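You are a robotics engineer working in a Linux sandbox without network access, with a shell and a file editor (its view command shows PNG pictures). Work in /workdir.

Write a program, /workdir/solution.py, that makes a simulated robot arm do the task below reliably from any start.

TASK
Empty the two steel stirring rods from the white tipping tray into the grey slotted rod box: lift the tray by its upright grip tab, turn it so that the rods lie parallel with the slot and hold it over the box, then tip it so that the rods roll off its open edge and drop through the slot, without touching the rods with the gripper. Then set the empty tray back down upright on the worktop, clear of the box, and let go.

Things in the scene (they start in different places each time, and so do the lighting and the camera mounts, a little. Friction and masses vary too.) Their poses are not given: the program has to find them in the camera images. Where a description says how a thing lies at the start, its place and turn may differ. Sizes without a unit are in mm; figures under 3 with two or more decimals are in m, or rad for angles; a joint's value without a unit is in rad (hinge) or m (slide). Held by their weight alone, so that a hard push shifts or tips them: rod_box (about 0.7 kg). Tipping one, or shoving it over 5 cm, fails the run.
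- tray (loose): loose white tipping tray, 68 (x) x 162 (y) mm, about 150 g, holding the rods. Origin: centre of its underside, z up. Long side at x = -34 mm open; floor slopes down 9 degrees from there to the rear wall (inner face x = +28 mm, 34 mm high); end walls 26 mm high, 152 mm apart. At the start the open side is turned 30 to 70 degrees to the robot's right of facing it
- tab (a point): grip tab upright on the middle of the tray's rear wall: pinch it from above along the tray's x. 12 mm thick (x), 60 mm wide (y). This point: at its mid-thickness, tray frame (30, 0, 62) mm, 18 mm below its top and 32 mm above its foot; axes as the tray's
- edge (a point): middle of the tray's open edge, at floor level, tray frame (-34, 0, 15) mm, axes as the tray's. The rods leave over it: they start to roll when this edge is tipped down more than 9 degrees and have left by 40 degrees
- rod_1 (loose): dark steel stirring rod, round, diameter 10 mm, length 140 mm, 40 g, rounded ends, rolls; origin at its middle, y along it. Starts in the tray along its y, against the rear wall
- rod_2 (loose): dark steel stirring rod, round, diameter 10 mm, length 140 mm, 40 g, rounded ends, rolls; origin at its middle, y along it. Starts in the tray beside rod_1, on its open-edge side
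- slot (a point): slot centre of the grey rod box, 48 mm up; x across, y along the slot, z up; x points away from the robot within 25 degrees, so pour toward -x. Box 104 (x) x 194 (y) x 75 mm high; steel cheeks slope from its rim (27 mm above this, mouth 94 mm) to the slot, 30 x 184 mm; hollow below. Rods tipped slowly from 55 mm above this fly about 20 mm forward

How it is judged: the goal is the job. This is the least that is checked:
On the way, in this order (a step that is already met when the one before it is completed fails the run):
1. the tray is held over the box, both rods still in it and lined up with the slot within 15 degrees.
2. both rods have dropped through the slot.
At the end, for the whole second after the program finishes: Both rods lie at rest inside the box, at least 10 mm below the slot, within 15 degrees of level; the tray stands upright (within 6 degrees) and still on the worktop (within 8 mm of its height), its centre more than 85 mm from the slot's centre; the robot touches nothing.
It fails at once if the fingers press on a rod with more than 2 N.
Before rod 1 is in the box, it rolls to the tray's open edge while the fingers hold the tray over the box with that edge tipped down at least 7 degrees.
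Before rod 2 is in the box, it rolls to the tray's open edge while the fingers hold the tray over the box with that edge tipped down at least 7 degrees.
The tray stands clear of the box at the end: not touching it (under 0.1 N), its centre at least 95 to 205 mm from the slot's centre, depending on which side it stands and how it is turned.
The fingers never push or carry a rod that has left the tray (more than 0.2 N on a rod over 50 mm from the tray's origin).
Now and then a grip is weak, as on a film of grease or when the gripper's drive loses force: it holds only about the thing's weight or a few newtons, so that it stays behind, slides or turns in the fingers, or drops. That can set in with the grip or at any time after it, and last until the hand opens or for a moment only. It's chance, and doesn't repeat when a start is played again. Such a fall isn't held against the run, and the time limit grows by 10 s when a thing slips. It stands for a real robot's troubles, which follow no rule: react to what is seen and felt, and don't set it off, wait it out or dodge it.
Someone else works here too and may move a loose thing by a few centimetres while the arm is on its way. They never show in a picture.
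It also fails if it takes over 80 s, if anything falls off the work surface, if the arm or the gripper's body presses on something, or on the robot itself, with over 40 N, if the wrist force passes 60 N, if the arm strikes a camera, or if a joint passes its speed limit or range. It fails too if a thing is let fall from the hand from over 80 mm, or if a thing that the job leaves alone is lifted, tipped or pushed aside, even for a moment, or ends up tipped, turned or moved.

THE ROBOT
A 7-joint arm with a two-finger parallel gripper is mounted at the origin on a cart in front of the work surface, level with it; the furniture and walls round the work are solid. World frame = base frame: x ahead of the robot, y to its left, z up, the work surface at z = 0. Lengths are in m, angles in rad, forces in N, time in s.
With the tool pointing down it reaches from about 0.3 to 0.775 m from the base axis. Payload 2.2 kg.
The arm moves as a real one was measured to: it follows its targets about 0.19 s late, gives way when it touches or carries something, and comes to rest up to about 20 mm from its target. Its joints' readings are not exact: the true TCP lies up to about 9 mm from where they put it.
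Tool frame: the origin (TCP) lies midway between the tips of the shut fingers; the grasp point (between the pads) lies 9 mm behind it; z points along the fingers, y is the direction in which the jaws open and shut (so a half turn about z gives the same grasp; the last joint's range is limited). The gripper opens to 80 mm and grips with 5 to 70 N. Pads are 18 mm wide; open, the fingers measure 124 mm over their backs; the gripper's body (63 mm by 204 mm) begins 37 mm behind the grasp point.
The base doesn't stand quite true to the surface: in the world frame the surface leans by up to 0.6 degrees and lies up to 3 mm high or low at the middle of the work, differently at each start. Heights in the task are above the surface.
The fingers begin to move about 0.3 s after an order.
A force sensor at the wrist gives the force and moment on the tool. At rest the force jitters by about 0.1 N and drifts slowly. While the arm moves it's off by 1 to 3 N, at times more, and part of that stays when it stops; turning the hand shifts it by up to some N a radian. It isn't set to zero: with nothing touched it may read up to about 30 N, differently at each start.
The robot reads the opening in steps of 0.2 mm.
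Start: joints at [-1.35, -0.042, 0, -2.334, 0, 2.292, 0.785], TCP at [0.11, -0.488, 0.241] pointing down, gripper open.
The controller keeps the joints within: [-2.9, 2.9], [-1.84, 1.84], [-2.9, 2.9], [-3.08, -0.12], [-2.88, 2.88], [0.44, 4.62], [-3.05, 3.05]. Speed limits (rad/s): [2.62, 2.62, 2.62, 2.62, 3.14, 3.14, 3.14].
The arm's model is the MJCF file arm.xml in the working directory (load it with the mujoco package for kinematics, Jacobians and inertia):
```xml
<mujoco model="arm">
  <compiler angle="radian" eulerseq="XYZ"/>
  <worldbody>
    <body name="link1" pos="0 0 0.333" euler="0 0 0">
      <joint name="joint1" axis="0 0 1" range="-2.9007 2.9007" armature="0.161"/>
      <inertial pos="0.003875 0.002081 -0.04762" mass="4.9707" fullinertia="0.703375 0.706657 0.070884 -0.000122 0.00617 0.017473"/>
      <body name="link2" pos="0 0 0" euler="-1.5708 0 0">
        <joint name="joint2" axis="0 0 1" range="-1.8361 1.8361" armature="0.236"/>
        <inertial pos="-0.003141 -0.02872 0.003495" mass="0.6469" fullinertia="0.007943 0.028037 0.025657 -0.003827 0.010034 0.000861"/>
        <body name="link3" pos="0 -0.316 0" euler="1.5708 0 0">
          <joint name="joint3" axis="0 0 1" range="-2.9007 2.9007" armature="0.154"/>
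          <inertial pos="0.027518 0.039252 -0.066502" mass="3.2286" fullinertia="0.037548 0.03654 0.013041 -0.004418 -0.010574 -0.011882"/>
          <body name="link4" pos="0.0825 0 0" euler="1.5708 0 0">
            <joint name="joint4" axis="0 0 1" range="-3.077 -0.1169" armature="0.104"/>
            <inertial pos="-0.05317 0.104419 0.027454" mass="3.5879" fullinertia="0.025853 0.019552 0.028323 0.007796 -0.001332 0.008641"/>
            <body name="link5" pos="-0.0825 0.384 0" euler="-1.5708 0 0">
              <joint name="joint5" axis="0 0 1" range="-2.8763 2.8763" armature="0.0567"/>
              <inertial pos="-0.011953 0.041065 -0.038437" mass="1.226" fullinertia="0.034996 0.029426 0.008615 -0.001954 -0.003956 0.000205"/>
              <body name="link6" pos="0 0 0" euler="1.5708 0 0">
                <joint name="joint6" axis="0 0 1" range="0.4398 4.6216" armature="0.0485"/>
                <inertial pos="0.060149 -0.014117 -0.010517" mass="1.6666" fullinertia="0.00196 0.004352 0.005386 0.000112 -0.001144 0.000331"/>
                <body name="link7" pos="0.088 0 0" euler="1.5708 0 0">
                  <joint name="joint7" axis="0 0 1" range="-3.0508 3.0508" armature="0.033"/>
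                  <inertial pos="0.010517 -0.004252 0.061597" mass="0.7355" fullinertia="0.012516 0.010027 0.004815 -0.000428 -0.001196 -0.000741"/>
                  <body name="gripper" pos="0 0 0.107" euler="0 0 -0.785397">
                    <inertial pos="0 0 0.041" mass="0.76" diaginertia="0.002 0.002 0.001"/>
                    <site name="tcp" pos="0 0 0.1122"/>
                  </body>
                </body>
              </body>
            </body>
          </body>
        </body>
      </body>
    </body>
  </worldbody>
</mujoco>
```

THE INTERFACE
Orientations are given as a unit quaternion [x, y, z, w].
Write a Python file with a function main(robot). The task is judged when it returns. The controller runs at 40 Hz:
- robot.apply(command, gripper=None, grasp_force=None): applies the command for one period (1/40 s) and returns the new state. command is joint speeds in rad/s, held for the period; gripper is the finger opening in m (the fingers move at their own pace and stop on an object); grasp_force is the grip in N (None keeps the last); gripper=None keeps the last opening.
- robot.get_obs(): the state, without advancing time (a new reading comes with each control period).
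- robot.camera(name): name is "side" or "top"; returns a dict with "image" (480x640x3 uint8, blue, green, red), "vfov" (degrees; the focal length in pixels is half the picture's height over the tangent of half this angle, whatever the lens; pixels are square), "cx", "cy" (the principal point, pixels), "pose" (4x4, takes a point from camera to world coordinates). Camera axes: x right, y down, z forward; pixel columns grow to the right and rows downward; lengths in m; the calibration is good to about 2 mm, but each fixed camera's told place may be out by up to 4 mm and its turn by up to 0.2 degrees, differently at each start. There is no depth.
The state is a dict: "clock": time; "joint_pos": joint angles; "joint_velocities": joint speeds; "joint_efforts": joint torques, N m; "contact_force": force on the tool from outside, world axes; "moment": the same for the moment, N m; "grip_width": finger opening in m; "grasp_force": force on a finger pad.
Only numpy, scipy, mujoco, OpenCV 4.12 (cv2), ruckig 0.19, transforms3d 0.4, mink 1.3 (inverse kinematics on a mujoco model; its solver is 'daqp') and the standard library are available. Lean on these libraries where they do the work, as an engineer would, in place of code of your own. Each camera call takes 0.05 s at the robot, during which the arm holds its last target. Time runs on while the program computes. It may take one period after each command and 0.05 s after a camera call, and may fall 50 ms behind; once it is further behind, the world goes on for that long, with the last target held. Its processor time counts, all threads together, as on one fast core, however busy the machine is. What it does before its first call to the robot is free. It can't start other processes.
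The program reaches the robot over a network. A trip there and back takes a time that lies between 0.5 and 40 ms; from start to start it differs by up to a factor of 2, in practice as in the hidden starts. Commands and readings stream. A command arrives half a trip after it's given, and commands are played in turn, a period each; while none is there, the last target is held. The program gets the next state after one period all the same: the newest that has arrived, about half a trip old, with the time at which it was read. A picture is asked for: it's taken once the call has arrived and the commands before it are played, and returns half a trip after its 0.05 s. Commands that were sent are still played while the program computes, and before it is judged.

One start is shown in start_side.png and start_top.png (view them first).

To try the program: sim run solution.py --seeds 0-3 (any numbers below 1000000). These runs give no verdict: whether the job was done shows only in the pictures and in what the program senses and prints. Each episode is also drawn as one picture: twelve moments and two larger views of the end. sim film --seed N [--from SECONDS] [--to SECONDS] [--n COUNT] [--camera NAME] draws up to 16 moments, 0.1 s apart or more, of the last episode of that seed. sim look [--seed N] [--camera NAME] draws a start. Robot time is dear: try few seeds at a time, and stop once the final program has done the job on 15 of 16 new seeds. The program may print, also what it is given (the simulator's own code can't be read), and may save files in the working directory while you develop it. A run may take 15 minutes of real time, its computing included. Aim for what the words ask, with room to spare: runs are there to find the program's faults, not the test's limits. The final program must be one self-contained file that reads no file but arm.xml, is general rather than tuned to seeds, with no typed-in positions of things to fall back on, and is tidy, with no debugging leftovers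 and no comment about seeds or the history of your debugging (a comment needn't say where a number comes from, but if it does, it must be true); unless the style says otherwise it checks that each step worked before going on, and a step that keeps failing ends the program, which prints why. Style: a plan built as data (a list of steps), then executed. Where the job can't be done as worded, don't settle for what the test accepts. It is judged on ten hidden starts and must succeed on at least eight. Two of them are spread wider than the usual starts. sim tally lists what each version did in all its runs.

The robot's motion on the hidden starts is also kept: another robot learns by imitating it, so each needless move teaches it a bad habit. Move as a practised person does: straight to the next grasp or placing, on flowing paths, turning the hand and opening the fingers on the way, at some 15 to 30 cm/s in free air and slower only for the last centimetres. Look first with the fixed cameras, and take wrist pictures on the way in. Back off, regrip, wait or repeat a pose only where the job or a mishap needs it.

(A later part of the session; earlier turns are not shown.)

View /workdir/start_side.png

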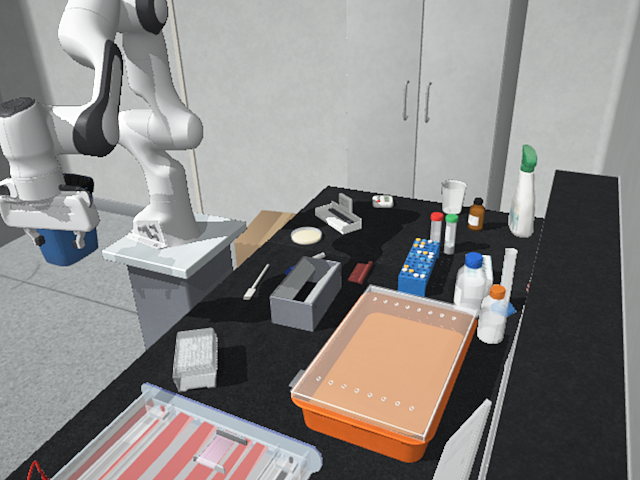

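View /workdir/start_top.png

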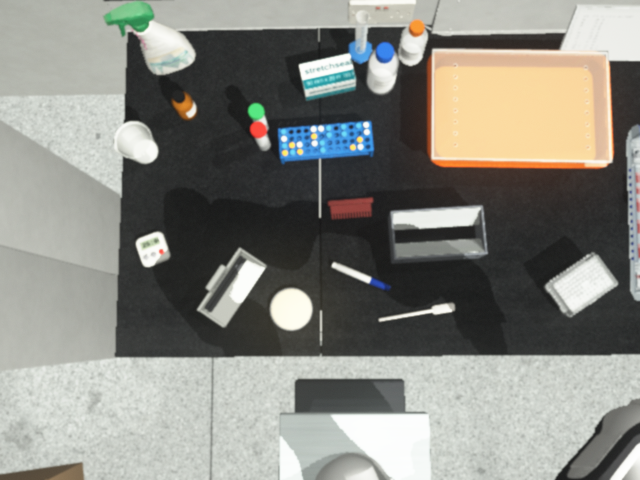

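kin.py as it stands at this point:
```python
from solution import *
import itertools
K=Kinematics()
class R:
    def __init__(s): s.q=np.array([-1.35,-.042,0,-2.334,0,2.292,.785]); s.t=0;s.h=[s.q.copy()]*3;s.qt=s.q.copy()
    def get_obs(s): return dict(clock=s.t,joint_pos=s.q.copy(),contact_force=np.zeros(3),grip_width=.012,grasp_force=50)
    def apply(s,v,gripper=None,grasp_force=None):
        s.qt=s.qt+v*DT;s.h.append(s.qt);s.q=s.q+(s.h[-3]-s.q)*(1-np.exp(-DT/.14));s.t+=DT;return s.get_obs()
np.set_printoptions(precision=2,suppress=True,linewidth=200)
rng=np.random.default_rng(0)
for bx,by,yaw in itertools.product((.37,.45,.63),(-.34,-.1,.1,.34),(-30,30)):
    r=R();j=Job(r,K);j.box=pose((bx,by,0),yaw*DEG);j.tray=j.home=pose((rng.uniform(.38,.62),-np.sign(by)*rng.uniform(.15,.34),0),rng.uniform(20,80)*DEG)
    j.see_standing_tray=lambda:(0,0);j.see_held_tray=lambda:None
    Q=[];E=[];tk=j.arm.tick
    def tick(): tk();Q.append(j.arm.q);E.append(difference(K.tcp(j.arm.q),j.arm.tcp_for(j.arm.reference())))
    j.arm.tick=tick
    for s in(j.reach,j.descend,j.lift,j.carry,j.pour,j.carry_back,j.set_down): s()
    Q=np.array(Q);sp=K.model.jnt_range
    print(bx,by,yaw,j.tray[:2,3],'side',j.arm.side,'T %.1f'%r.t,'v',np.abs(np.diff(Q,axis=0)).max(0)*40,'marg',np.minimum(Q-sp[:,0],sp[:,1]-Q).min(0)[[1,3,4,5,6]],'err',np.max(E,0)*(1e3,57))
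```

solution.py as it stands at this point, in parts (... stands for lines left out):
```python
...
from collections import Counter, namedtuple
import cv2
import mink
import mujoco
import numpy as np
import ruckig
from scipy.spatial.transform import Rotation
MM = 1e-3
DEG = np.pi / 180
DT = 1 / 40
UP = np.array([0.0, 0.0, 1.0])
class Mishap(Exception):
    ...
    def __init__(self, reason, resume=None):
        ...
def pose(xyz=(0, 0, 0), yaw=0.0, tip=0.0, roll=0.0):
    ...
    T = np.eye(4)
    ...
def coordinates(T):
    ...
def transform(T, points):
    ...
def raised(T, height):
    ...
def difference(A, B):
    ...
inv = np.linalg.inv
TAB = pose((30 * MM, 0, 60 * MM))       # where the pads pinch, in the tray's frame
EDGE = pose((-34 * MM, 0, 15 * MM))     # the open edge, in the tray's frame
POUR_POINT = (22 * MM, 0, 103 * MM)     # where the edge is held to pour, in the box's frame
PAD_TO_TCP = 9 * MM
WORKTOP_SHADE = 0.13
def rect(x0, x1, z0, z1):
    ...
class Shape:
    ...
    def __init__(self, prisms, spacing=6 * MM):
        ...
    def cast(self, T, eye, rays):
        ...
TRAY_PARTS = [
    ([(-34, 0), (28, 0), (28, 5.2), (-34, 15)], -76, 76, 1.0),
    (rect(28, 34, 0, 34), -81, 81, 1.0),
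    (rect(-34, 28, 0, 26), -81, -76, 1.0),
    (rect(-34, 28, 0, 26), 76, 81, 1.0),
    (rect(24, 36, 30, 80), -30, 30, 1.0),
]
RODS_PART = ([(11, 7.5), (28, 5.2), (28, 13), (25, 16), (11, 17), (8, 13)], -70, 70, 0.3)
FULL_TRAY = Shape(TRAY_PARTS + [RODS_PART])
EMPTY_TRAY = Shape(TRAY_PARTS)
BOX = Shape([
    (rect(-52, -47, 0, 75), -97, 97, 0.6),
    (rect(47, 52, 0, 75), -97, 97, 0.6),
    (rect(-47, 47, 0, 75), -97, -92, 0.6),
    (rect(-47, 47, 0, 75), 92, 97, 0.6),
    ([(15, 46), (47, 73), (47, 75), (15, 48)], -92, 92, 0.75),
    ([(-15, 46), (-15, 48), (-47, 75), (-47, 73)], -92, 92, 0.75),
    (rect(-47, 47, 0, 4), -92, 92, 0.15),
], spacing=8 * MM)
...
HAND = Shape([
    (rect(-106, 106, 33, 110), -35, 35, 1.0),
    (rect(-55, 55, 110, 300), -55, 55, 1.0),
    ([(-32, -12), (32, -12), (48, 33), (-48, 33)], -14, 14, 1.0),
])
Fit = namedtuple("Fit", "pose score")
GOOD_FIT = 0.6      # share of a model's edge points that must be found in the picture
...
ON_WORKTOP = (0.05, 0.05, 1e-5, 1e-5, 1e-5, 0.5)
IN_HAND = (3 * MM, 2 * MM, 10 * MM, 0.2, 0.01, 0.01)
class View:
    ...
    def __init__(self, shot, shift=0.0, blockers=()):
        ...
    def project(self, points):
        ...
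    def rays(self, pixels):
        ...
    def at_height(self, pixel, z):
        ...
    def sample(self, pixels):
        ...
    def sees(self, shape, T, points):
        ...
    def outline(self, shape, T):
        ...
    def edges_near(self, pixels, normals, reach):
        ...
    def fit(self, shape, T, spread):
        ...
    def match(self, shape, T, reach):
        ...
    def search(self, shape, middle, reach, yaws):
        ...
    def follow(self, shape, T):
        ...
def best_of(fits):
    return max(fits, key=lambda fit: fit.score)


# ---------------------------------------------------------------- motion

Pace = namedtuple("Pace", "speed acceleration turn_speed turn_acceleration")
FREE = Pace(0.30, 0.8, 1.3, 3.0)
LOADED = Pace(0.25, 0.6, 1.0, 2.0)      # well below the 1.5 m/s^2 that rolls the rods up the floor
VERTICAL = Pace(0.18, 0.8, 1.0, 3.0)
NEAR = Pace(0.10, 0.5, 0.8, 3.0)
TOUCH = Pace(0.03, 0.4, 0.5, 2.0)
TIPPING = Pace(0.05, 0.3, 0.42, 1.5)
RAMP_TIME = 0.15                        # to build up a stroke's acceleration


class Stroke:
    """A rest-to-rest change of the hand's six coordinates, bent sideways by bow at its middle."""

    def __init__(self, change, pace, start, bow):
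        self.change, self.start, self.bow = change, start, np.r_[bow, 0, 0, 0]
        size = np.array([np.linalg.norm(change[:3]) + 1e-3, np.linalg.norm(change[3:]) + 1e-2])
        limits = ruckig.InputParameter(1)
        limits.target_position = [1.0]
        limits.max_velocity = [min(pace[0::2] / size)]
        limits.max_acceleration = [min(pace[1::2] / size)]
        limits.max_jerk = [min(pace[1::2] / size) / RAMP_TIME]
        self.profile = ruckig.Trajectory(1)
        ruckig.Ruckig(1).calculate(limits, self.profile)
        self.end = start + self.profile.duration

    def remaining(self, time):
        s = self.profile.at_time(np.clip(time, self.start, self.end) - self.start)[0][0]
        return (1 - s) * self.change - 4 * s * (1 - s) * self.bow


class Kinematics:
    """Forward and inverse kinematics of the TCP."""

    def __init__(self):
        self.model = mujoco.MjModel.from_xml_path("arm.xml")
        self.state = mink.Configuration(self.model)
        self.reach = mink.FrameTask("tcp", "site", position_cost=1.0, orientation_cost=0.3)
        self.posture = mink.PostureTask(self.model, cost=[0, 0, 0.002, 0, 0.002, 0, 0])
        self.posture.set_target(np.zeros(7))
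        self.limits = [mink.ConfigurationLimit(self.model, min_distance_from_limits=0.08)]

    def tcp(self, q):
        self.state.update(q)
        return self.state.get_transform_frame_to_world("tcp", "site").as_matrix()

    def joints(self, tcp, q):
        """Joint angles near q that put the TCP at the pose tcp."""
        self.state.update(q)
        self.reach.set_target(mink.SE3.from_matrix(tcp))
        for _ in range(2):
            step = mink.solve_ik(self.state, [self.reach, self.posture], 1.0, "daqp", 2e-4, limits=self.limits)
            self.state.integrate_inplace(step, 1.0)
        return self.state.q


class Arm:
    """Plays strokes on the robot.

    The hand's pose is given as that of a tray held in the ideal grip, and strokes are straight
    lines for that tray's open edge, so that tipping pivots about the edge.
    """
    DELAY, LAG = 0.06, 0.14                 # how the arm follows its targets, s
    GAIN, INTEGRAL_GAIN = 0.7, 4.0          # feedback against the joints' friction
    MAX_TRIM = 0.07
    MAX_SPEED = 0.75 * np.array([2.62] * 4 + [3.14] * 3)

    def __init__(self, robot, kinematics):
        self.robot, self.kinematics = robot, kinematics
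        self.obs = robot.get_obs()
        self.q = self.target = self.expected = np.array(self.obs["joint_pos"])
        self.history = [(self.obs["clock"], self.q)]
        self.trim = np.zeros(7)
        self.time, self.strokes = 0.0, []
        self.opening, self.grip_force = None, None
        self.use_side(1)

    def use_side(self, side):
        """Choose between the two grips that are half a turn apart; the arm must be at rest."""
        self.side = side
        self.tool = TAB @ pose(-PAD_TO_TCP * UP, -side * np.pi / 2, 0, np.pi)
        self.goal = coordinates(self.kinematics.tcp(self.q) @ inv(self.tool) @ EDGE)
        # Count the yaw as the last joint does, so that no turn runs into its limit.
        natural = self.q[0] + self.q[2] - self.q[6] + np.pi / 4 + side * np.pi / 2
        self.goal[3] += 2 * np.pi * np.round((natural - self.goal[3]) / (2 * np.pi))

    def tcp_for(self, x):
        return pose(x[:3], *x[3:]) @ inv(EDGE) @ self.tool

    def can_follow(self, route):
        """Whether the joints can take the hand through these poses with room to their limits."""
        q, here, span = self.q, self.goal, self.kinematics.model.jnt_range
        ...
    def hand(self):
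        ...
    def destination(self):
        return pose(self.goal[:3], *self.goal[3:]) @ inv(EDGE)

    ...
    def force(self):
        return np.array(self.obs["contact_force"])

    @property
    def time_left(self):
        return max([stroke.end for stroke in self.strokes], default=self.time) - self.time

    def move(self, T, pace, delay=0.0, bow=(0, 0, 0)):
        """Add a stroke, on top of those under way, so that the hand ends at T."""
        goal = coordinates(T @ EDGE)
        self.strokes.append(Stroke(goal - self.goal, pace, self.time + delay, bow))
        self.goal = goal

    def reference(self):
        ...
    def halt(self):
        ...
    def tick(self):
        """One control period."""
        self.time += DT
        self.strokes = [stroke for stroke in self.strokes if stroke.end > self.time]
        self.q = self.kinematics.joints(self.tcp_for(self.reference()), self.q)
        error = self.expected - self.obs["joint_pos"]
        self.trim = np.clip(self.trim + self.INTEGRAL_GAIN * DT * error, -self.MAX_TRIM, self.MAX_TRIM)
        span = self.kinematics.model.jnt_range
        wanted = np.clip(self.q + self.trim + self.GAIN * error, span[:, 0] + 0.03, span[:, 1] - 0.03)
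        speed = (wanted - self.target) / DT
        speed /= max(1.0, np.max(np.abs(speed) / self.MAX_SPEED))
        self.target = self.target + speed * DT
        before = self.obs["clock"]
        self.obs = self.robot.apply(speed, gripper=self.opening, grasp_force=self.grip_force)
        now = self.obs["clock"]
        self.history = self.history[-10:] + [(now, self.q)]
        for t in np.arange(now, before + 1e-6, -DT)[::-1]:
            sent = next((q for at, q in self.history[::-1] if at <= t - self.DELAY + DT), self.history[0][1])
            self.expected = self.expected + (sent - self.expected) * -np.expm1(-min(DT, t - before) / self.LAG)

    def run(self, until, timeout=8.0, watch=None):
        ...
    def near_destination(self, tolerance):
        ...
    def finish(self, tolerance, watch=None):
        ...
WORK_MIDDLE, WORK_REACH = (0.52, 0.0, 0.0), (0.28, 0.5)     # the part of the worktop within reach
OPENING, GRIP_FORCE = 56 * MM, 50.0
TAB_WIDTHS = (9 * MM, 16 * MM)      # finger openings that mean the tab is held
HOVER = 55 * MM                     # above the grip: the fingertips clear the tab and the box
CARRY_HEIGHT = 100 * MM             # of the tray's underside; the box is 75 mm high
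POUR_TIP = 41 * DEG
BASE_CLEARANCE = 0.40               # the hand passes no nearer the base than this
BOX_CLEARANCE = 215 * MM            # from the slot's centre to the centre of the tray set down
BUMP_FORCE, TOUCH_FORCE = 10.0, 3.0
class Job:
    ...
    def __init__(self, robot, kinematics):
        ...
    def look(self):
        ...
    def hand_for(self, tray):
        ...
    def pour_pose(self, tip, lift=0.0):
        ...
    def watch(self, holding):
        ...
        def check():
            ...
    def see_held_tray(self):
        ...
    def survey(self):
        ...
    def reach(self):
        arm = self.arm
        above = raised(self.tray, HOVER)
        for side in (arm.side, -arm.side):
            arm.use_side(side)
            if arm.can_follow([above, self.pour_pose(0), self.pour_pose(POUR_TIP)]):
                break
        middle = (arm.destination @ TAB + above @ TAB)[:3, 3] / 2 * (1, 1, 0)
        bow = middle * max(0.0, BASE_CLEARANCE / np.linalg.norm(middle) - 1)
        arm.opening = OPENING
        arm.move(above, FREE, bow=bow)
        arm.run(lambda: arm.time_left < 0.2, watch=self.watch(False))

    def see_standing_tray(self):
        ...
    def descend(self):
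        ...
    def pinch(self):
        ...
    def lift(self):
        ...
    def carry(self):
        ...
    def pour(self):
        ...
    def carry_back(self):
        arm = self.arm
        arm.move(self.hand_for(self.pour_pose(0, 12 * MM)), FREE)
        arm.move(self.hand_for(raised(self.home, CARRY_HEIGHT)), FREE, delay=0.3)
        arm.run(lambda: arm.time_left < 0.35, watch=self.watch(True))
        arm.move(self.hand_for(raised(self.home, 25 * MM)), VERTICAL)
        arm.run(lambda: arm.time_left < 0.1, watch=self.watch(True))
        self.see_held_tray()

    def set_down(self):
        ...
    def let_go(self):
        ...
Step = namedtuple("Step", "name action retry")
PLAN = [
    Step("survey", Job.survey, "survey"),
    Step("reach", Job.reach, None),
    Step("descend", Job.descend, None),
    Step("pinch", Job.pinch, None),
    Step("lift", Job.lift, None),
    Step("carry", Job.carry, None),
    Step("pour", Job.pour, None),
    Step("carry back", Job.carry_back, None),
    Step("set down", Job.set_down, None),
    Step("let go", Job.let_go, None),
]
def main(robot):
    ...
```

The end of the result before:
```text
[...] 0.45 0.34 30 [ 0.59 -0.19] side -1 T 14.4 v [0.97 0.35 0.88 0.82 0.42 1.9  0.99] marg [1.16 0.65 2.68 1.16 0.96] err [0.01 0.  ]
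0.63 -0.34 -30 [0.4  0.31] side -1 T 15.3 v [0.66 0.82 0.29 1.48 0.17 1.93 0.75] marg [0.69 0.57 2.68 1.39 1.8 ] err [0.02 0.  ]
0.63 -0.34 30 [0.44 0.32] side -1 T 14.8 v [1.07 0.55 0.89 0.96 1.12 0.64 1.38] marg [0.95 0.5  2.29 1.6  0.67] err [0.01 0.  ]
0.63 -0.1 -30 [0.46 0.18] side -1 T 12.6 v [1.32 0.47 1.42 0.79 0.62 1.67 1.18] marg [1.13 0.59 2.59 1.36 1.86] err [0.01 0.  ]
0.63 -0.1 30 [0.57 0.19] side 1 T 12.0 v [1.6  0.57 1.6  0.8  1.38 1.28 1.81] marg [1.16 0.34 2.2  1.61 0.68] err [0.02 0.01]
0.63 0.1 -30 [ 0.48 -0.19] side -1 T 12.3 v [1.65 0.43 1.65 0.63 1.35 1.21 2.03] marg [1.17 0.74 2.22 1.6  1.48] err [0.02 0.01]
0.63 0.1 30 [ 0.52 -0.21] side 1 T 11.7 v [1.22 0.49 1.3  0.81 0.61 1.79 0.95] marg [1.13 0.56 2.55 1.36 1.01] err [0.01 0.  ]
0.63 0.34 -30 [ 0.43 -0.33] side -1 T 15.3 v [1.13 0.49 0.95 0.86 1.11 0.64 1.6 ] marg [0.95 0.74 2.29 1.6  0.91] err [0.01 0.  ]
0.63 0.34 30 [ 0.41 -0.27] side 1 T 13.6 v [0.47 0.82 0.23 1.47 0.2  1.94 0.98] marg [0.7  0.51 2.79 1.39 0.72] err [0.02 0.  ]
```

```bash
cd /workdir; cp kin.py kin2.py; python - <<'E'
s=open('kin2.py').read()
s=s.replace("rng=np","import sys\nK.posture.set_cost(np.array(eval(sys.argv[1])))\nV=[]\nrng=np").replace("    print(bx","    V.append(np.r_[np.abs(np.diff(Q,axis=0)).max(0)*40,np.max(E,0)*(1e3,57),np.abs(np.diff(Q,axis=0)).sum()]);\n    if len(sys.argv)>2:print(bx")
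s+="V=np.array(V);print(sys.argv[1],'max',V.max(0),'mean',V.mean(0),V[:,:7].max(1).mean())\n"
open('kin2.py','w').write(s)
E
for c in "[0,0,.002,0,.005,0,0]" "[0,0,.002,0,.01,0,0]" "[0,0,.001,0,.004,0,0]" "[0,0,.004,0,.01,0,0]" "[0,0,.005,0,.02,0,0]"  "[0,0,.003,0,.006,0,0]" ; do OMP_NUM_THREADS=1 python kin2.py $c & done; wait
```

```text
[0,0,.002,0,.01,0,0] max [ 4.46  1.49  4.88  1.48  3.59  1.94  2.42  0.88  0.21 25.81] mean [ 2.28  0.78  2.13  0.84  0.98  1.4   1.27  0.17  0.04 20.94] 2.606856469947809
[0,0,.001,0,.004,0,0] max [ 2.78  2.14  2.8   1.48  5.81  1.94  5.32  0.52  0.15 31.2 ] mean [ 1.47  0.71  1.3   0.82  1.72  1.37  1.91  0.1   0.03 23.13] 2.5782785015415537
[0,0,.002,0,.005,0,0] max [ 3.08  2.61  3.    1.48  6.39  2.31  5.53  1.07  0.28 33.25] mean [ 1.69  0.87  1.5   0.82  1.79  1.45  1.89  0.17  0.05 22.54] 2.702145471086626
[0,0,.005,0,.02,0,0] max [ 5.35  1.41  5.43  1.48  2.87  1.94  2.16  1.27  0.31 25.03] mean [ 2.73  0.78  2.53  0.84  0.52  1.4   1.05  0.35  0.08 20.05] 3.0306411055261084
[0,0,.003,0,.006,0,0] max [ 5.62  1.83  5.88  1.48  6.08  1.94  4.69  1.59  0.34 26.83] mean [ 2.1   0.77  1.92  0.85  1.84  1.41  1.91  0.25  0.06 21.31] 2.802107966103924
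[0,0,.004,0,.01,0,0] max [ 4.56  1.63  4.46  1.48  4.62  1.94  3.14  1.13  0.24 25.96] mean [ 2.47  0.82  2.3   0.84  1.37  1.4   1.39  0.28  0.06 20.65] 2.8015886683942366
```

```bash
cd /workdir; cat > kin3.py <<'E'
from solution import *
import itertools,sys
K=Kinematics();K.posture.set_cost(np.array([0,0,.1,0,0,0,0]))
np.set_printoptions(precision=2,suppress=True,linewidth=200)
tool=TAB @ pose(-PAD_TO_TCP * UP, np.pi / 2, 0, np.pi)
for bx,by,yaw in itertools.product((.38,.45,.55),(.1,.2,.32),(-28,-10,10,28)):
    box=pose((bx,by,0),yaw*DEG);res=[]
    P=lambda t:box @ pose(POUR_POINT, tip=t) @ inv(EDGE)@tool
    for s0 in np.arange(-1.2,1.21,.3):
        K.posture.set_target(np.array([0,0,s0,0,0,0,0]))
        q=np.array([np.arctan2(by,bx)-s0,.1,s0,-2.3,0,2.3,-.5])
        for _ in range(6): q=K.joints(P(0),q)
        q0=q
        for ds in np.arange(-.9,.91,.3):
            Q=[q0]
            for u in np.linspace(0,1,11)[1:]:
                K.posture.set_target(np.array([0,0,s0+u*ds,0,0,0,0]));Q.append(K.joints(P(u*.71),Q[-1]))
            v=np.abs(np.diff(Q,axis=0))/.071*.42
            res.append((v.max(),s0,ds,v[:6].max(),Q[-1][4],q0[1],Q[-1][1]))
    res=np.array(res)
    c=res[np.abs(res[:,2])<.01]; z=res[np.abs(res[:,1])<.01]
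    print(bx,by,yaw,'best',res[res[:,0].argmin()],'const',c[c[:,0].argmin()][:5],'from0',z[z[:,0].argmin()][:5],'zero',c[4][[0,3]])
E
python kin3.py
```

```text
0.38 0.1 -28 best [ 0.5   0.9   0.6   0.47  0.02  0.1  -0.61] const [ 1.33  0.   -0.    1.33 -1.64] from0 [ 1.21  0.    0.9   1.21 -1.58] zero [1.33 1.33]
0.38 0.1 -10 best [ 0.59  0.9   0.6   0.58 -0.12  0.15 -0.46] const [ 1.15  1.2  -0.    0.65 -0.66] from0 [ 2.01  0.   -0.9   2.01 -2.02] zero [2.1  1.97]
0.38 0.1 10 best [ 0.84  1.2  -0.3   0.83  0.26  0.32  0.04] const [ 0.84  0.9  -0.    0.66  0.26] from0 [1.54 0.   0.9  0.64 0.26] zero [6.55 1.4 ]
0.38 0.1 28 best [ 0.68 -0.6  -0.9   0.64  0.09  0.12 -0.28] const [ 2.45  1.2  -0.    2.2   2.23] from0 [2.94 0.   0.9  2.42 2.2 ] zero [3.21 2.3 ]
0.38 0.2 -28 best [ 0.78  1.2   0.3   0.6  -0.47  0.35 -0.58] const [ 0.79  1.2  -0.    0.67 -1.27] from0 [ 0.96  0.    0.9   0.96 -1.34] zero [1.03 1.03]
0.38 0.2 -10 best [ 1.17  1.2  -0.    0.86 -1.68  0.46 -0.13] const [ 1.17  1.2  -0.    0.86 -1.68] from0 [ 1.33  0.    0.9   1.33 -1.7 ] zero [1.43 1.43]
0.38 0.2 10 best [ 0.89 -1.2  -0.    0.78  0.26  0.53  0.24] const [ 0.89 -1.2  -0.    0.78  0.26] from0 [ 2.34  0.    0.9   1.93 -2.23] zero [2.53 2.  ]
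0.38 0.2 28 best [ 0.77 -0.3   0.3   0.66 -0.01  0.2   0.09] const [ 0.77  0.   -0.    0.66 -0.01] from0 [ 0.77  0.   -0.    0.66 -0.01] zero [0.77 0.66]
0.38 0.32 -28 best [ 0.43  1.2  -0.    0.43 -1.37  0.64  0.33] const [ 0.43  1.2  -0.    0.43 -1.37] from0 [ 0.75  0.   -0.9   0.75 -1.02] zero [0.82 0.82]
0.38 0.32 -10 best [ 0.56  1.2  -0.    0.52 -1.56  0.73  0.28] const [ 0.56  1.2  -0.    0.52 -1.56] from0 [ 1.03  0.    0.3   1.03 -1.43] zero [1.04 1.04]
0.38 0.32 10 best [ 0.66 -0.6  -0.6   0.57  0.12  0.4   0.49] const [ 0.84  1.2  -0.    0.63 -1.82] from0 [ 1.39  0.    0.9   1.39 -1.79] zero [1.59 1.42]
0.38 0.32 28 best [ 0.7  -0.6  -0.    0.66  0.23  0.42  0.25] const [ 0.7  -0.6  -0.    0.66  0.23] from0 [ 0.83  0.   -0.9   0.64 -0.08] zero [2.98 1.36]
0.45 0.1 -28 best [ 0.66  1.2   0.3   0.61 -1.71  0.61  0.27] const [ 0.82  1.2  -0.    0.68 -1.64] from0 [ 1.22  0.    0.9   1.22 -1.63] zero [1.3 1.3]
0.45 0.1 -10 best [ 0.68 -0.9  -0.3   0.64  0.17  0.41  0.36] const [ 1.24  1.2  -0.    0.81 -1.98] from0 [ 1.78  0.    0.9   1.66 -1.99] zero [2.05 1.72]
0.45 0.1 10 best [ 0.75  0.   -0.3   0.66  0.01  0.27  0.15] const [ 0.75 -0.3  -0.    0.66  0.01] from0 [ 0.75  0.   -0.3   0.66  0.01] zero [2.21 0.65]
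0.45 0.1 28 best [ 0.86 -1.2  -0.3   0.83  2.06  0.68  0.63] const [ 0.91  0.9  -0.    0.68 -0.27] from0 [ 2.14  0.   -0.9   1.83  2.13] zero [2.65 1.77]
0.45 0.2 -28 best [ 0.55  1.2  -0.    0.52 -1.53  0.7   0.26] const [ 0.55  1.2  -0.    0.52 -1.53] from0 [ 1.01  0.    0.3   1.01 -1.41] zero [1.02 1.02]
0.45 0.2 -10 best [ 0.6  -0.9  -0.3   0.6   0.34  0.5   0.52] const [ 0.78  1.2  -0.    0.63 -1.77] from0 [ 1.32  0.    0.9   1.32 -1.73] zero [1.46 1.37]
0.45 0.2 10 best [ 0.69 -0.3  -0.6   0.64  0.03  0.35  0.31] const [ 1.19  1.2  -0.    0.73 -2.03] from0 [ 1.29  0.   -0.9   0.63  0.03] zero [2.75 1.47]
0.45 0.2 28 best [ 0.73  0.    0.3   0.66 -0.04  0.34  0.21] const [ 0.84  0.3  -0.    0.66 -0.04] from0 [ 0.73  0.    0.3   0.66 -0.04] zero [5.88 0.64]
0.45 0.32 -28 best [ 0.39  1.2  -0.    0.39 -1.53  0.87  0.58] const [ 0.39  1.2  -0.    0.39 -1.53] from0 [ 0.69  0.   -0.9   0.67 -0.85] zero [0.8 0.8]
0.45 0.32 -10 best [ 0.49 -0.6  -0.6   0.49  0.16  0.52  0.68] const [ 0.51  1.2  -0.    0.47 -1.69] from0 [ 1.05  0.    0.3   1.05 -1.45] zero [1.06 1.03]
0.45 0.32 10 best [ 0.62 -0.6  -0.3   0.61  0.33  0.56  0.49] const [ 0.72  1.2  -0.    0.55 -1.88] from0 [ 1.38  0.    0.9   1.36 -1.8 ] zero [1.71 1.22]
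0.45 0.32 28 best [ 0.7  -0.3  -0.    0.66  0.14  0.51  0.32] const [ 0.7  -0.3  -0.    0.66  0.14] from0 [ 1.19  0.   -0.3   0.66  0.14] zero [3.71 0.66]
0.55 0.1 -28 best [ 0.56  1.2  -0.    0.49 -1.77  0.97  0.59] const [ 0.56  1.2  -0.    0.49 -1.77] from0 [ 1.15  0.    0.6   1.15 -1.59] zero [1.21 1.11]
0.55 0.1 -10 best [ 0.76  1.2  -0.    0.57 -1.92  1.    0.65] const [ 0.76  1.2  -0.    0.57 -1.92] from0 [ 1.46  0.   -0.9   0.61 -0.08] zero [1.96 1.15]
0.55 0.1 10 best [ 0.71  0.   -0.    0.66  0.02  0.51  0.32] const [ 0.71  0.   -0.    0.66  0.02] from0 [ 0.71  0.   -0.    0.66  0.02] zero [0.71 0.66]
0.55 0.1 28 best [ 0.67  0.6  -0.    0.66 -0.4   0.59  0.4 ] const [ 0.67  0.6  -0.    0.66 -0.4 ] from0 [ 1.53  0.   -0.9   1.43  1.87] zero [2.16 1.1 ]
0.55 0.2 -28 best [ 0.45  1.2  -0.    0.43 -1.71  1.01  0.7 ] const [ 0.45  1.2  -0.    0.43 -1.71] from0 [ 0.97  0.    0.3   0.97 -1.38] zero [0.97 0.94]
0.55 0.2 -10 best [ 0.6  -0.6  -0.3   0.6   0.38  0.65  0.59] const [ 0.6   1.2  -0.    0.51 -1.85] from0 [ 1.25  0.    0.9   1.25 -1.73] zero [1.45 1.08]
0.55 0.2 10 best [ 0.7  -0.6   0.3   0.7   0.3   0.67  0.39] const [ 0.83  1.2  -0.    0.56 -1.95] from0 [ 1.52  0.   -0.3   0.65 -0.44] zero [2.99 0.67]
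0.55 0.2 28 best [ 0.71  0.3  -0.    0.67 -0.15  0.6   0.39] const [ 0.71  0.3  -0.    0.67 -0.15] from0 [ 1.02  0.    0.3   0.66 -0.13] zero [3.34 0.64]
0.55 0.32 -28 best [ 0.38  1.2  -0.    0.38 -1.71  1.11  0.88] const [ 0.38  1.2  -0.    0.38 -1.71] from0 [ 0.58  0.   -0.9   0.58 -0.42] zero [0.77 0.76]
0.55 0.32 -10 best [ 0.49  1.2  -0.    0.46 -1.82  1.15  0.88] const [ 0.49  1.2  -0.    0.46 -1.82] from0 [ 0.83  0.   -0.9   0.57 -0.33] zero [1.07 0.89]
0.55 0.32 10 best [ 0.66  0.   -0.6   0.66 -0.1   0.72  0.55] const [ 0.66  1.2  -0.    0.53 -1.91] from0 [ 0.66  0.   -0.6   0.66 -0.1 ] zero [1.83 0.78]
0.55 0.32 28 best [ 0.79 -0.6   0.6   0.79  0.23  0.84  0.47] const [ 0.81  1.2  -0.    0.58 -1.91] from0 [ 0.93  0.   -0.    0.7  -0.21] zero [0.93 0.7 ]
```

```bash
cd /workdir; python - <<'E'
s=open('solution.py').read()
def rep(a,b):
    global s
    assert s.count(a)==1,(a,s.count(a)); s=s.replace(a,b)
rep('''"""A rest-to-rest change of the hand's six coordinates, bent sideways by bow at its middle."""''','''"""A rest-to-rest change of the arm's coordinates, bent sideways by bow at its middle."""''')
rep("np.r_[bow, 0, 0, 0]","np.r_[bow, np.zeros(4)]")
rep('''        self.posture = mink.PostureTask(self.model, cost=[0, 0, 0.002, 0, 0.002, 0, 0])
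        self.posture.set_target(np.zeros(7))
''','''        self.elbow = mink.PostureTask(self.model, cost=[0, 0, 0.1, 0, 0, 0, 0])
''')
rep('''    def joints(self, tcp, q):
        """Joint angles near q that put the TCP at the pose tcp."""
        self.state.update(q)
''','''    def joints(self, tcp, swivel, q):
        """Joint angles near q that put the TCP at the pose tcp, with joint 3 at swivel."""
        self.state.update(q)
        self.elbow.set_target(np.full(7, swivel))
''')
rep("[self.reach, self.posture], 1.0, \"daqp\", 2e-4","[self.reach, self.elbow], 1.0, \"daqp\", 1e-4")
rep('''    The hand's pose is given as that of a tray held in the ideal grip, and strokes are straight
    lines for that tray's open edge, so that tipping pivots about the edge.
''','''    The hand's pose is given as that of a tray held in the ideal grip. The arm's coordinates are
    those of that tray's open edge, so that tipping pivots about the edge, and the elbow's swivel.
''')
rep("self.goal = coordinates(self.kinematics.tcp(self.q) @ inv(self.tool) @ EDGE)","self.goal = np.r_[coordinates(self.kinematics.tcp(self.q) @ inv(self.tool) @ EDGE), self.q[2]]")
a=s.index("    def tcp_for");b=s.index("    @property\n    def hand(")
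s=s[:a]+'''    def joints_for(self, x, q):
        return self.kinematics.joints(pose(x[:3], *x[3:6]) @ inv(EDGE) @ self.tool, x[6], q)

    def rehearse(self, route, swivel):
        """The most that a joint turns in an eighth of the route's last leg; inf if a limit is near."""
        path, here, span = [self.q], self.goal, self.kinematics.model.jnt_range
        for there in (np.r_[coordinates(T @ EDGE), swivel] for T in route):
            for x in np.linspace(here, there, 9)[1:]:
                path.append(self.joints_for(x, path[-1]))
            here = there
        if np.any(path[8:] < span[:, 0] + 0.2) or np.any(path[8:] > span[:, 1] - 0.2):
            return np.inf
        return np.abs(np.diff(path[-9:], axis=0)).max()

    def choose_posture(self, route):
        """Pick the grip and return the swivel that suit the route, the nearest ones first.

        Tipping can lead past a straight wrist, which makes joints 5 and 7 whirl; swinging the
        elbow out beforehand keeps clear of that.
        """
        tried, first = [], self.side
        for swivel in self.goal[6] * 0 + np.array([0, 0.3, -0.3, 0.6, -0.6, 0.9, -0.9]):
            for side in (first, -first):
                self.use_side(side)
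                tried.append((self.rehearse(route, swivel), side, swivel))
                if np.isfinite(tried[-1][0]):
                    break
            if tried[-1][0] < 0.27:
                break
        _, side, swivel = min(tried, key=lambda option: option[0])
        self.use_side(side)
        return swivel

'''.replace("self.goal[6] * 0 + np.array([0, 0.3, -0.3, 0.6, -0.6, 0.9, -0.9])","(0, 0.3, -0.3, 0.6, -0.6, 0.9, -0.9)")+s[b:]
rep("*self.goal[3:])","*self.goal[3:6])")
rep("bow=(0, 0, 0)):","bow=(0, 0, 0), swivel=None):")
rep("goal = coordinates(T @ EDGE)\n","goal = np.r_[coordinates(T @ EDGE), self.goal[6] if swivel is None else swivel]\n")
rep('''        self.time += DT
''','''        self.time += DT * self.rate
''')
rep('''        self.q = self.kinematics.joints(self.tcp_for(self.reference()), self.q)
''','''        last, self.q = self.q, self.joints_for(self.reference(), self.q)
        haste = np.max(np.abs(self.q - last) / DT / self.SPEED_LIMITS) / 0.55
        self.rate = min(1.0, self.rate + 0.1, self.rate / max(haste, 1e-6))
''')
rep("    MAX_SPEED = 0.75 * np.array([2.62] * 4 + [3.14] * 3)","    SPEED_LIMITS = np.array([2.62] * 4 + [3.14] * 3)")
rep("np.abs(speed) / self.MAX_SPEED))","np.abs(speed) / self.SPEED_LIMITS) / 0.75)")
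rep("        self.time, self.strokes = 0.0, []\n","        self.time, self.strokes = 0.0, []\n        self.rate = 1.0                     # the strokes' clock slows if a joint would have to hurry\n")
a=s.index("        for side in (arm.side, -arm.side)");b=s.index("        middle = (arm.dest")
s=s[:a]+"        swivel = arm.choose_posture([above, self.pour_pose(0), self.pour_pose(POUR_TIP)])\n"+s[b:]
rep("FREE, bow=bow)","FREE, bow=bow, swivel=swivel)")
rep("        arm.move(self.hand_for(self.pour_pose(0, 12 * MM)), FREE)\n        arm.move(self.hand_for(raised(self.home, CARRY_HEIGHT)), FREE, delay=0.3)","        arm.move(self.hand_for(self.pour_pose(0, 12 * MM)), LEVELLING)\n        arm.move(self.hand_for(raised(self.home, CARRY_HEIGHT)), FREE, delay=0.4)")
rep("RAMP_TIME = 0.15 ","LEVELLING = Pace(0.10, 0.5, 0.7, 2.0)\nRAMP_TIME = 0.15 ")
open('solution.py','w').write(s)
E
sed -i "s/j.arm.tcp_for(j.arm.reference())/(lambda x:pose(x[:3],*x[3:6])@inv(EDGE)@j.arm.tool)(j.arm.reference())/; s/'side',j.arm.side,/'side',j.arm.side,'%.1f'%j.arm.goal[6],/" kin.py; OMP_NUM_THREADS=1 python kin.py
cat > mkdev.py <<'E'
s=open('solution.py').read()
s+='''

_main=main
def main(robot):
    import pickle,os,time
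    log,shots=[],[]
    arms=[]
    oi=Arm.__init__
    def init(a,*x): oi(a,*x); arms.append(a)
    Arm.__init__=init
    class W:
        def get_obs(s): return robot.get_obs()
        def camera(s,n):
            r=robot.camera(n); shots.append((n,r,robot.get_obs(),arms[0].hand,len(log))); return r
        def apply(s,v,**k):
            o=robot.apply(v,**k); a=arms[0]; log.append((o,a.q,a.expected,a.target,k)); return o
    try: _main(W())
    finally:
        tag='%d'%os.getpid()
        print('TAG',tag)
        pickle.dump((log,shots),open('data/run_%s.pkl'%tag,'wb'))
'''
open('dev.py','w').write(s)
E
python mkdev.py; sim run dev.py --seeds 0-3
```

```text
0.37 -0.34 -30 [0.53 0.2 ] side 1 0.6 T 14.4 v [0.88 0.66 0.21 0.72 4.44 1.17 3.62] marg [1.11 0.35 2.2  1.09 0.29] err [1.38 0.39]
0.37 -0.34 30 [0.38 0.3 ] side 1 0.0 T 14.4 v [0.78 0.44 0.   0.48 1.33 0.45 1.5 ] marg [1.39 0.38 1.78 1.85 1.29] err [0. 0.]
0.37 -0.1 -30 [0.53 0.29] side -1 -0.9 T 13.8 v [1.02 0.89 0.3  0.93 1.98 1.11 2.05] marg [0.86 0.34 0.61 1.55 1.28] err [0.02 0.  ]
0.37 -0.1 30 [0.6  0.31] side 1 0.0 T 13.7 v [0.8  0.67 0.   1.04 1.64 0.94 1.81] marg [0.97 0.3  1.27 1.75 0.58] err [0. 0.]
0.37 0.1 -30 [ 0.59 -0.16] side -1 0.0 T 13.9 v [0.43 0.59 0.   0.98 1.56 0.96 1.84] marg [1.2  0.3  1.27 1.71 0.94] err [0. 0.]
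0.37 0.1 30 [ 0.42 -0.31] side 1 0.9 T 12.3 v [0.92 0.81 0.65 0.46 1.98 0.73 2.05] marg [1.07 0.34 0.61 1.55 0.82] err [0.02 0.  ]
0.37 0.34 -30 [ 0.45 -0.23] side -1 0.0 T 14.1 v [0.64 0.43 0.   0.38 1.11 0.57 1.84] marg [1.37 0.57 1.78 1.85 1.46] err [0. 0.]
0.37 0.34 30 [ 0.41 -0.28] side 1 -0.6 T 13.8 v [1.06 0.6  0.43 0.56 4.38 1.17 3.49] marg [1.32 0.46 2.18 1.09 0.41] err [1.21 0.35]
0.45 -0.34 -30 [0.53 0.22] side 1 0.3 T 15.1 v [ 2.62  0.94  1.58  3.97 21.46  2.15 19.17] marg [1.22 0.36 1.96 1.16 0.08] err [11.01  2.05]
0.45 -0.34 30 [0.62 0.28] side 1 0.0 T 14.7 v [0.81 0.66 0.   1.01 1.26 0.36 1.44] marg [0.99 0.31 1.76 1.79 1.27] err [0. 0.]
0.45 -0.1 -30 [0.55 0.22] side -1 0.9 T 12.5 v [0.82 0.79 0.33 0.78 1.77 1.07 1.94] marg [0.87 0.51 0.75 1.66 1.62] err [0.01 0.  ]
0.45 -0.1 30 [0.55 0.25] side 1 0.0 T 12.6 v [0.79 0.55 0.   0.82 1.76 0.87 1.8 ] marg [1.15 0.34 1.29 1.79 0.93] err [0. 0.]
0.45 0.1 -30 [ 0.5  -0.32] side -1 0.0 T 14.4 v [0.45 0.38 0.   0.61 1.7  0.87 1.83] marg [1.27 0.53 1.29 1.74 0.42] err [0. 0.]
0.45 0.1 30 [ 0.47 -0.26] side 1 -0.9 T 11.8 v [1.2  0.85 0.57 0.49 1.77 0.78 1.94] marg [1.03 0.57 0.75 1.66 1.26] err [0.01 0.  ]
0.45 0.34 -30 [ 0.52 -0.21] side -1 0.0 T 14.4 v [0.51 0.39 0.   0.27 1.16 0.52 1.84] marg [1.27 0.74 1.76 1.85 1.16] err [0. 0.]
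0.45 0.34 30 [ 0.59 -0.19] side 1 -0.3 T 14.7 v [1.05 2.1  0.85 3.97 5.93 1.79 5.28] marg [0.46 0.26 0.08 0.08 0.7 ] err [7.55 5.93]
0.63 -0.34 -30 [0.4  0.31] side 1 0.0 T 15.0 v [0.78 0.82 0.01 1.46 1.89 1.14 1.7 ] marg [0.7  0.37 2.36 1.39 0.21] err [0.05 0.03]
0.63 -0.34 30 [0.44 0.32] side 1 0.0 T 15.1 v [0.78 0.55 0.   0.96 1.12 0.46 1.17] marg [0.95 0.35 1.87 1.6  0.49] err [0. 0.]
0.63 -0.1 -30 [0.46 0.18] side -1 0.6 T 12.8 v [0.56 0.56 0.21 0.8  1.73 0.62 1.75] marg [1.03 0.59 1.21 1.66 2.  ] err [0. 0.]
0.63 -0.1 30 [0.57 0.19] side 1 0.0 T 12.2 v [0.77 0.58 0.   0.8  1.77 0.74 1.71] marg [1.16 0.34 1.56 1.76 0.77] err [0. 0.]
0.63 0.1 -30 [ 0.48 -0.19] side -1 0.0 T 12.6 v [0.44 0.42 0.   0.63 1.77 0.74 1.77] marg [1.17 0.74 1.56 1.76 1.49] err [0. 0.]
0.63 0.1 30 [ 0.52 -0.21] side 1 0.6 T 12.2 v [0.57 0.61 0.33 0.69 3.93 1.1  3.31] marg [1.03 0.56 2.19 1.37 0.65] err [0.74 0.31]
0.63 0.34 -30 [ 0.43 -0.33] side -1 0.0 T 15.4 v [0.52 0.49 0.   0.86 1.12 0.46 1.7 ] marg [0.95 0.74 1.87 1.6  0.93] err [0. 0.]
0.63 0.34 30 [ 0.41 -0.27] side 1 0.0 T 13.7 v [0.63 0.82 0.01 1.46 1.89 1.15 1.7 ] marg [0.7  0.51 2.36 1.39 0.72] err [0.05 0.03]
seed 0: ran (18.64 s, 0.07 s of it while the program computed)
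  peaks (forces smoothed over 0.04 s; joint_speed as a share of its limit): {'wrist_N': 5.11, 'joint_speed': 0.76}
  printed:
    survey 0.00
      tray [0.472 0.223 0.    1.283 0.    0.   ] box [ 0.492 -0.18  -0.    -0.39  -0.    -0.   ] 0.9646017699115044 0.9950248756218906 0.9895833333333334 [ 7.79803342e-03 -1.06880823e-02 -9.96448189e-09]
    reach 0.00
    descend 3.27
      stands 0.86 [ 0.2 -0.   0.   0.   0.   0. ] t=3.33
      stands 0.81 [-0.2 -0.2 -0.   1.1 -0.  -0. ] t=4.92
    pinch 4.92
      stands 0.80 [ 5.3  1.6 -0.  -2.9  0.  -0. ] t=5.82
    lift 5.82
      held 0.79 [  4.    2.1 -11.9  -1.7   0.1   0.4] t=6.43
    carry 6.43
      held 0.58 [ 3.7  2.4  1.2 -1.7  0.2  1. ] t=8.82
    pour 8.82
    carry back 11.90
      held 0.42 [ 5.8  1.6 -2.1 -1.6 -0.1  0.5] t=15.47
    set down 15.47
    let go 15.94
      stands 0.74 [-0.8  2.7 -0.   1.2 -0.  -0. ] t=17.33
    TAG 1298
seed 1: ran (16.59 s, 0.12 s of it while the program computed)
  peaks (forces smoothed over 0.04 s; joint_speed as a share of its limit): {'wrist_N': 21.78, 'joint_speed': 0.66}
  printed:
    survey 0.00
      tray [ 0.418 -0.266  0.     0.901 -0.    -0.   ] box [ 0.567  0.165 -0.     0.358 -0.    -0.   ] 0.9693877551020408 0.9533678756476683 0.9306930693069307 [-5.53500243e-03  6.38965469e-03  1.37674830e-09]
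    reach 0.00
    descend 2.02
      stands 0.86 [-0.1 -0.6 -0.  -0.1  0.   0. ] t=2.08
      stands 0.81 [ 0.   0.1 -0.  -0.   0.   0. ] t=3.67
    pinch 3.67
      stands 0.86 [ 6.9 -0.8 -0.  -1.1  0.   0. ] t=4.54
    lift 4.54
      held 0.79 [ 4.8 -0.8 -3.3 -0.5 -0.   5.7] t=5.18
    carry 5.18
      held 0.83 [-2.  -0.8  2.4 -1.   0.2  3.1] t=7.85
    pour 7.85
    carry back 10.05
      held 0.43 [  9.2 -16.4   2.8  -1.4   0.  -11.7] t=13.12
    set down 13.12
    let go 13.87
      stands 0.82 [11.1  1.6 -0.  -1.3  0.  -0. ] t=15.28
    TAG 1297
seed 2: ran (17.34 s, 0.12 s of it while the program computed)
  peaks (forces smoothed over 0.04 s; joint_speed as a share of its limit): {'wrist_N': 4.57, 'joint_speed': 0.62}; upsets: ['rod_box was moved 19 mm at 7.8 s']
  printed:
    survey 0.00
      tray [ 0.427  0.271  0.     0.678  0.    -0.   ] box [ 0.602 -0.138  0.    -0.329  0.     0.   ] 0.990909090909091 0.9947643979057592 0.9043062200956937 [ 5.47971903e-03 -2.71565227e-03 -5.94040553e-10]
    reach 0.00
    descend 3.49
      stands 0.90 [-0.   0.3  0.   0.4  0.   0. ] t=3.56
      stands 0.84 [-0.2  0.3 -0.   0.3  0.   0. ] t=4.55
    pinch 4.55
      stands 0.84 [ 3.2  1.7 -0.  -1.   0.   0. ] t=5.44
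    lift 5.44
      held 0.87 [  0.3   1.6 -14.3  -1.    0.2   0.7] t=6.08
    carry 6.08
      held 0.48 [-2.7  0.6 -9.4 -1.1  0.2 -6.9] t=8.55
    pour 8.55
    carry back 10.88
      held 0.55 [ 9.1 14.2 -9.6 -0.9  0.2  9.1] t=13.74
    set down 13.74
    let go 14.04
      stands 0.91 [-12.5  -0.6  -0.   -5.8   0.   -0. ] t=16.03
    TAG 1302
seed 3: ran (9.54 s, 0.11 s of it while the program computed)
  peaks (forces smoothed over 0.04 s; joint_speed as a share of its limit): {'wrist_N': 2.68, 'joint_speed': 0.31}
  printed:
    survey 0.00
      tray [ 0.483 -0.311  0.     0.633  0.    -0.   ] box [ 0.438  0.286 -0.     0.067  0.     0.   ] 0.9375 0.8362831858407079 0.984375 [-6.60776452e-03  3.99707937e-03  5.28003938e-08]
    reach 0.00
    descend 3.41
      stands 0.90 [-0.1  0.4 -0.  -0.3  0.  -0. ] t=3.48
      stands 0.96 [ 0.1  1.3 -0.   0.   0.   0. ] t=5.07
    pinch 5.07
      stands 0.96 [ 1.1  1.1 -0.  -1.4  0.   0. ] t=5.96
    lift 5.96
      held 0.77 [ -0.1 -15.5 -14.2  -2.1   0.3 -11.2] t=6.58
    carry 6.58
    MISHAP the tray slipped out of the fingers
    TAG 1301
seed 0 drawn, picture: /workdir/pics/film_22_0.png
seed 1 drawn, picture: /workdir/pics/film_22_1.png
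seed 2 drawn, picture: /workdir/pics/film_22_2.png
seed 3 drawn, picture: /workdir/pics/film_22_3.png
4 run
```

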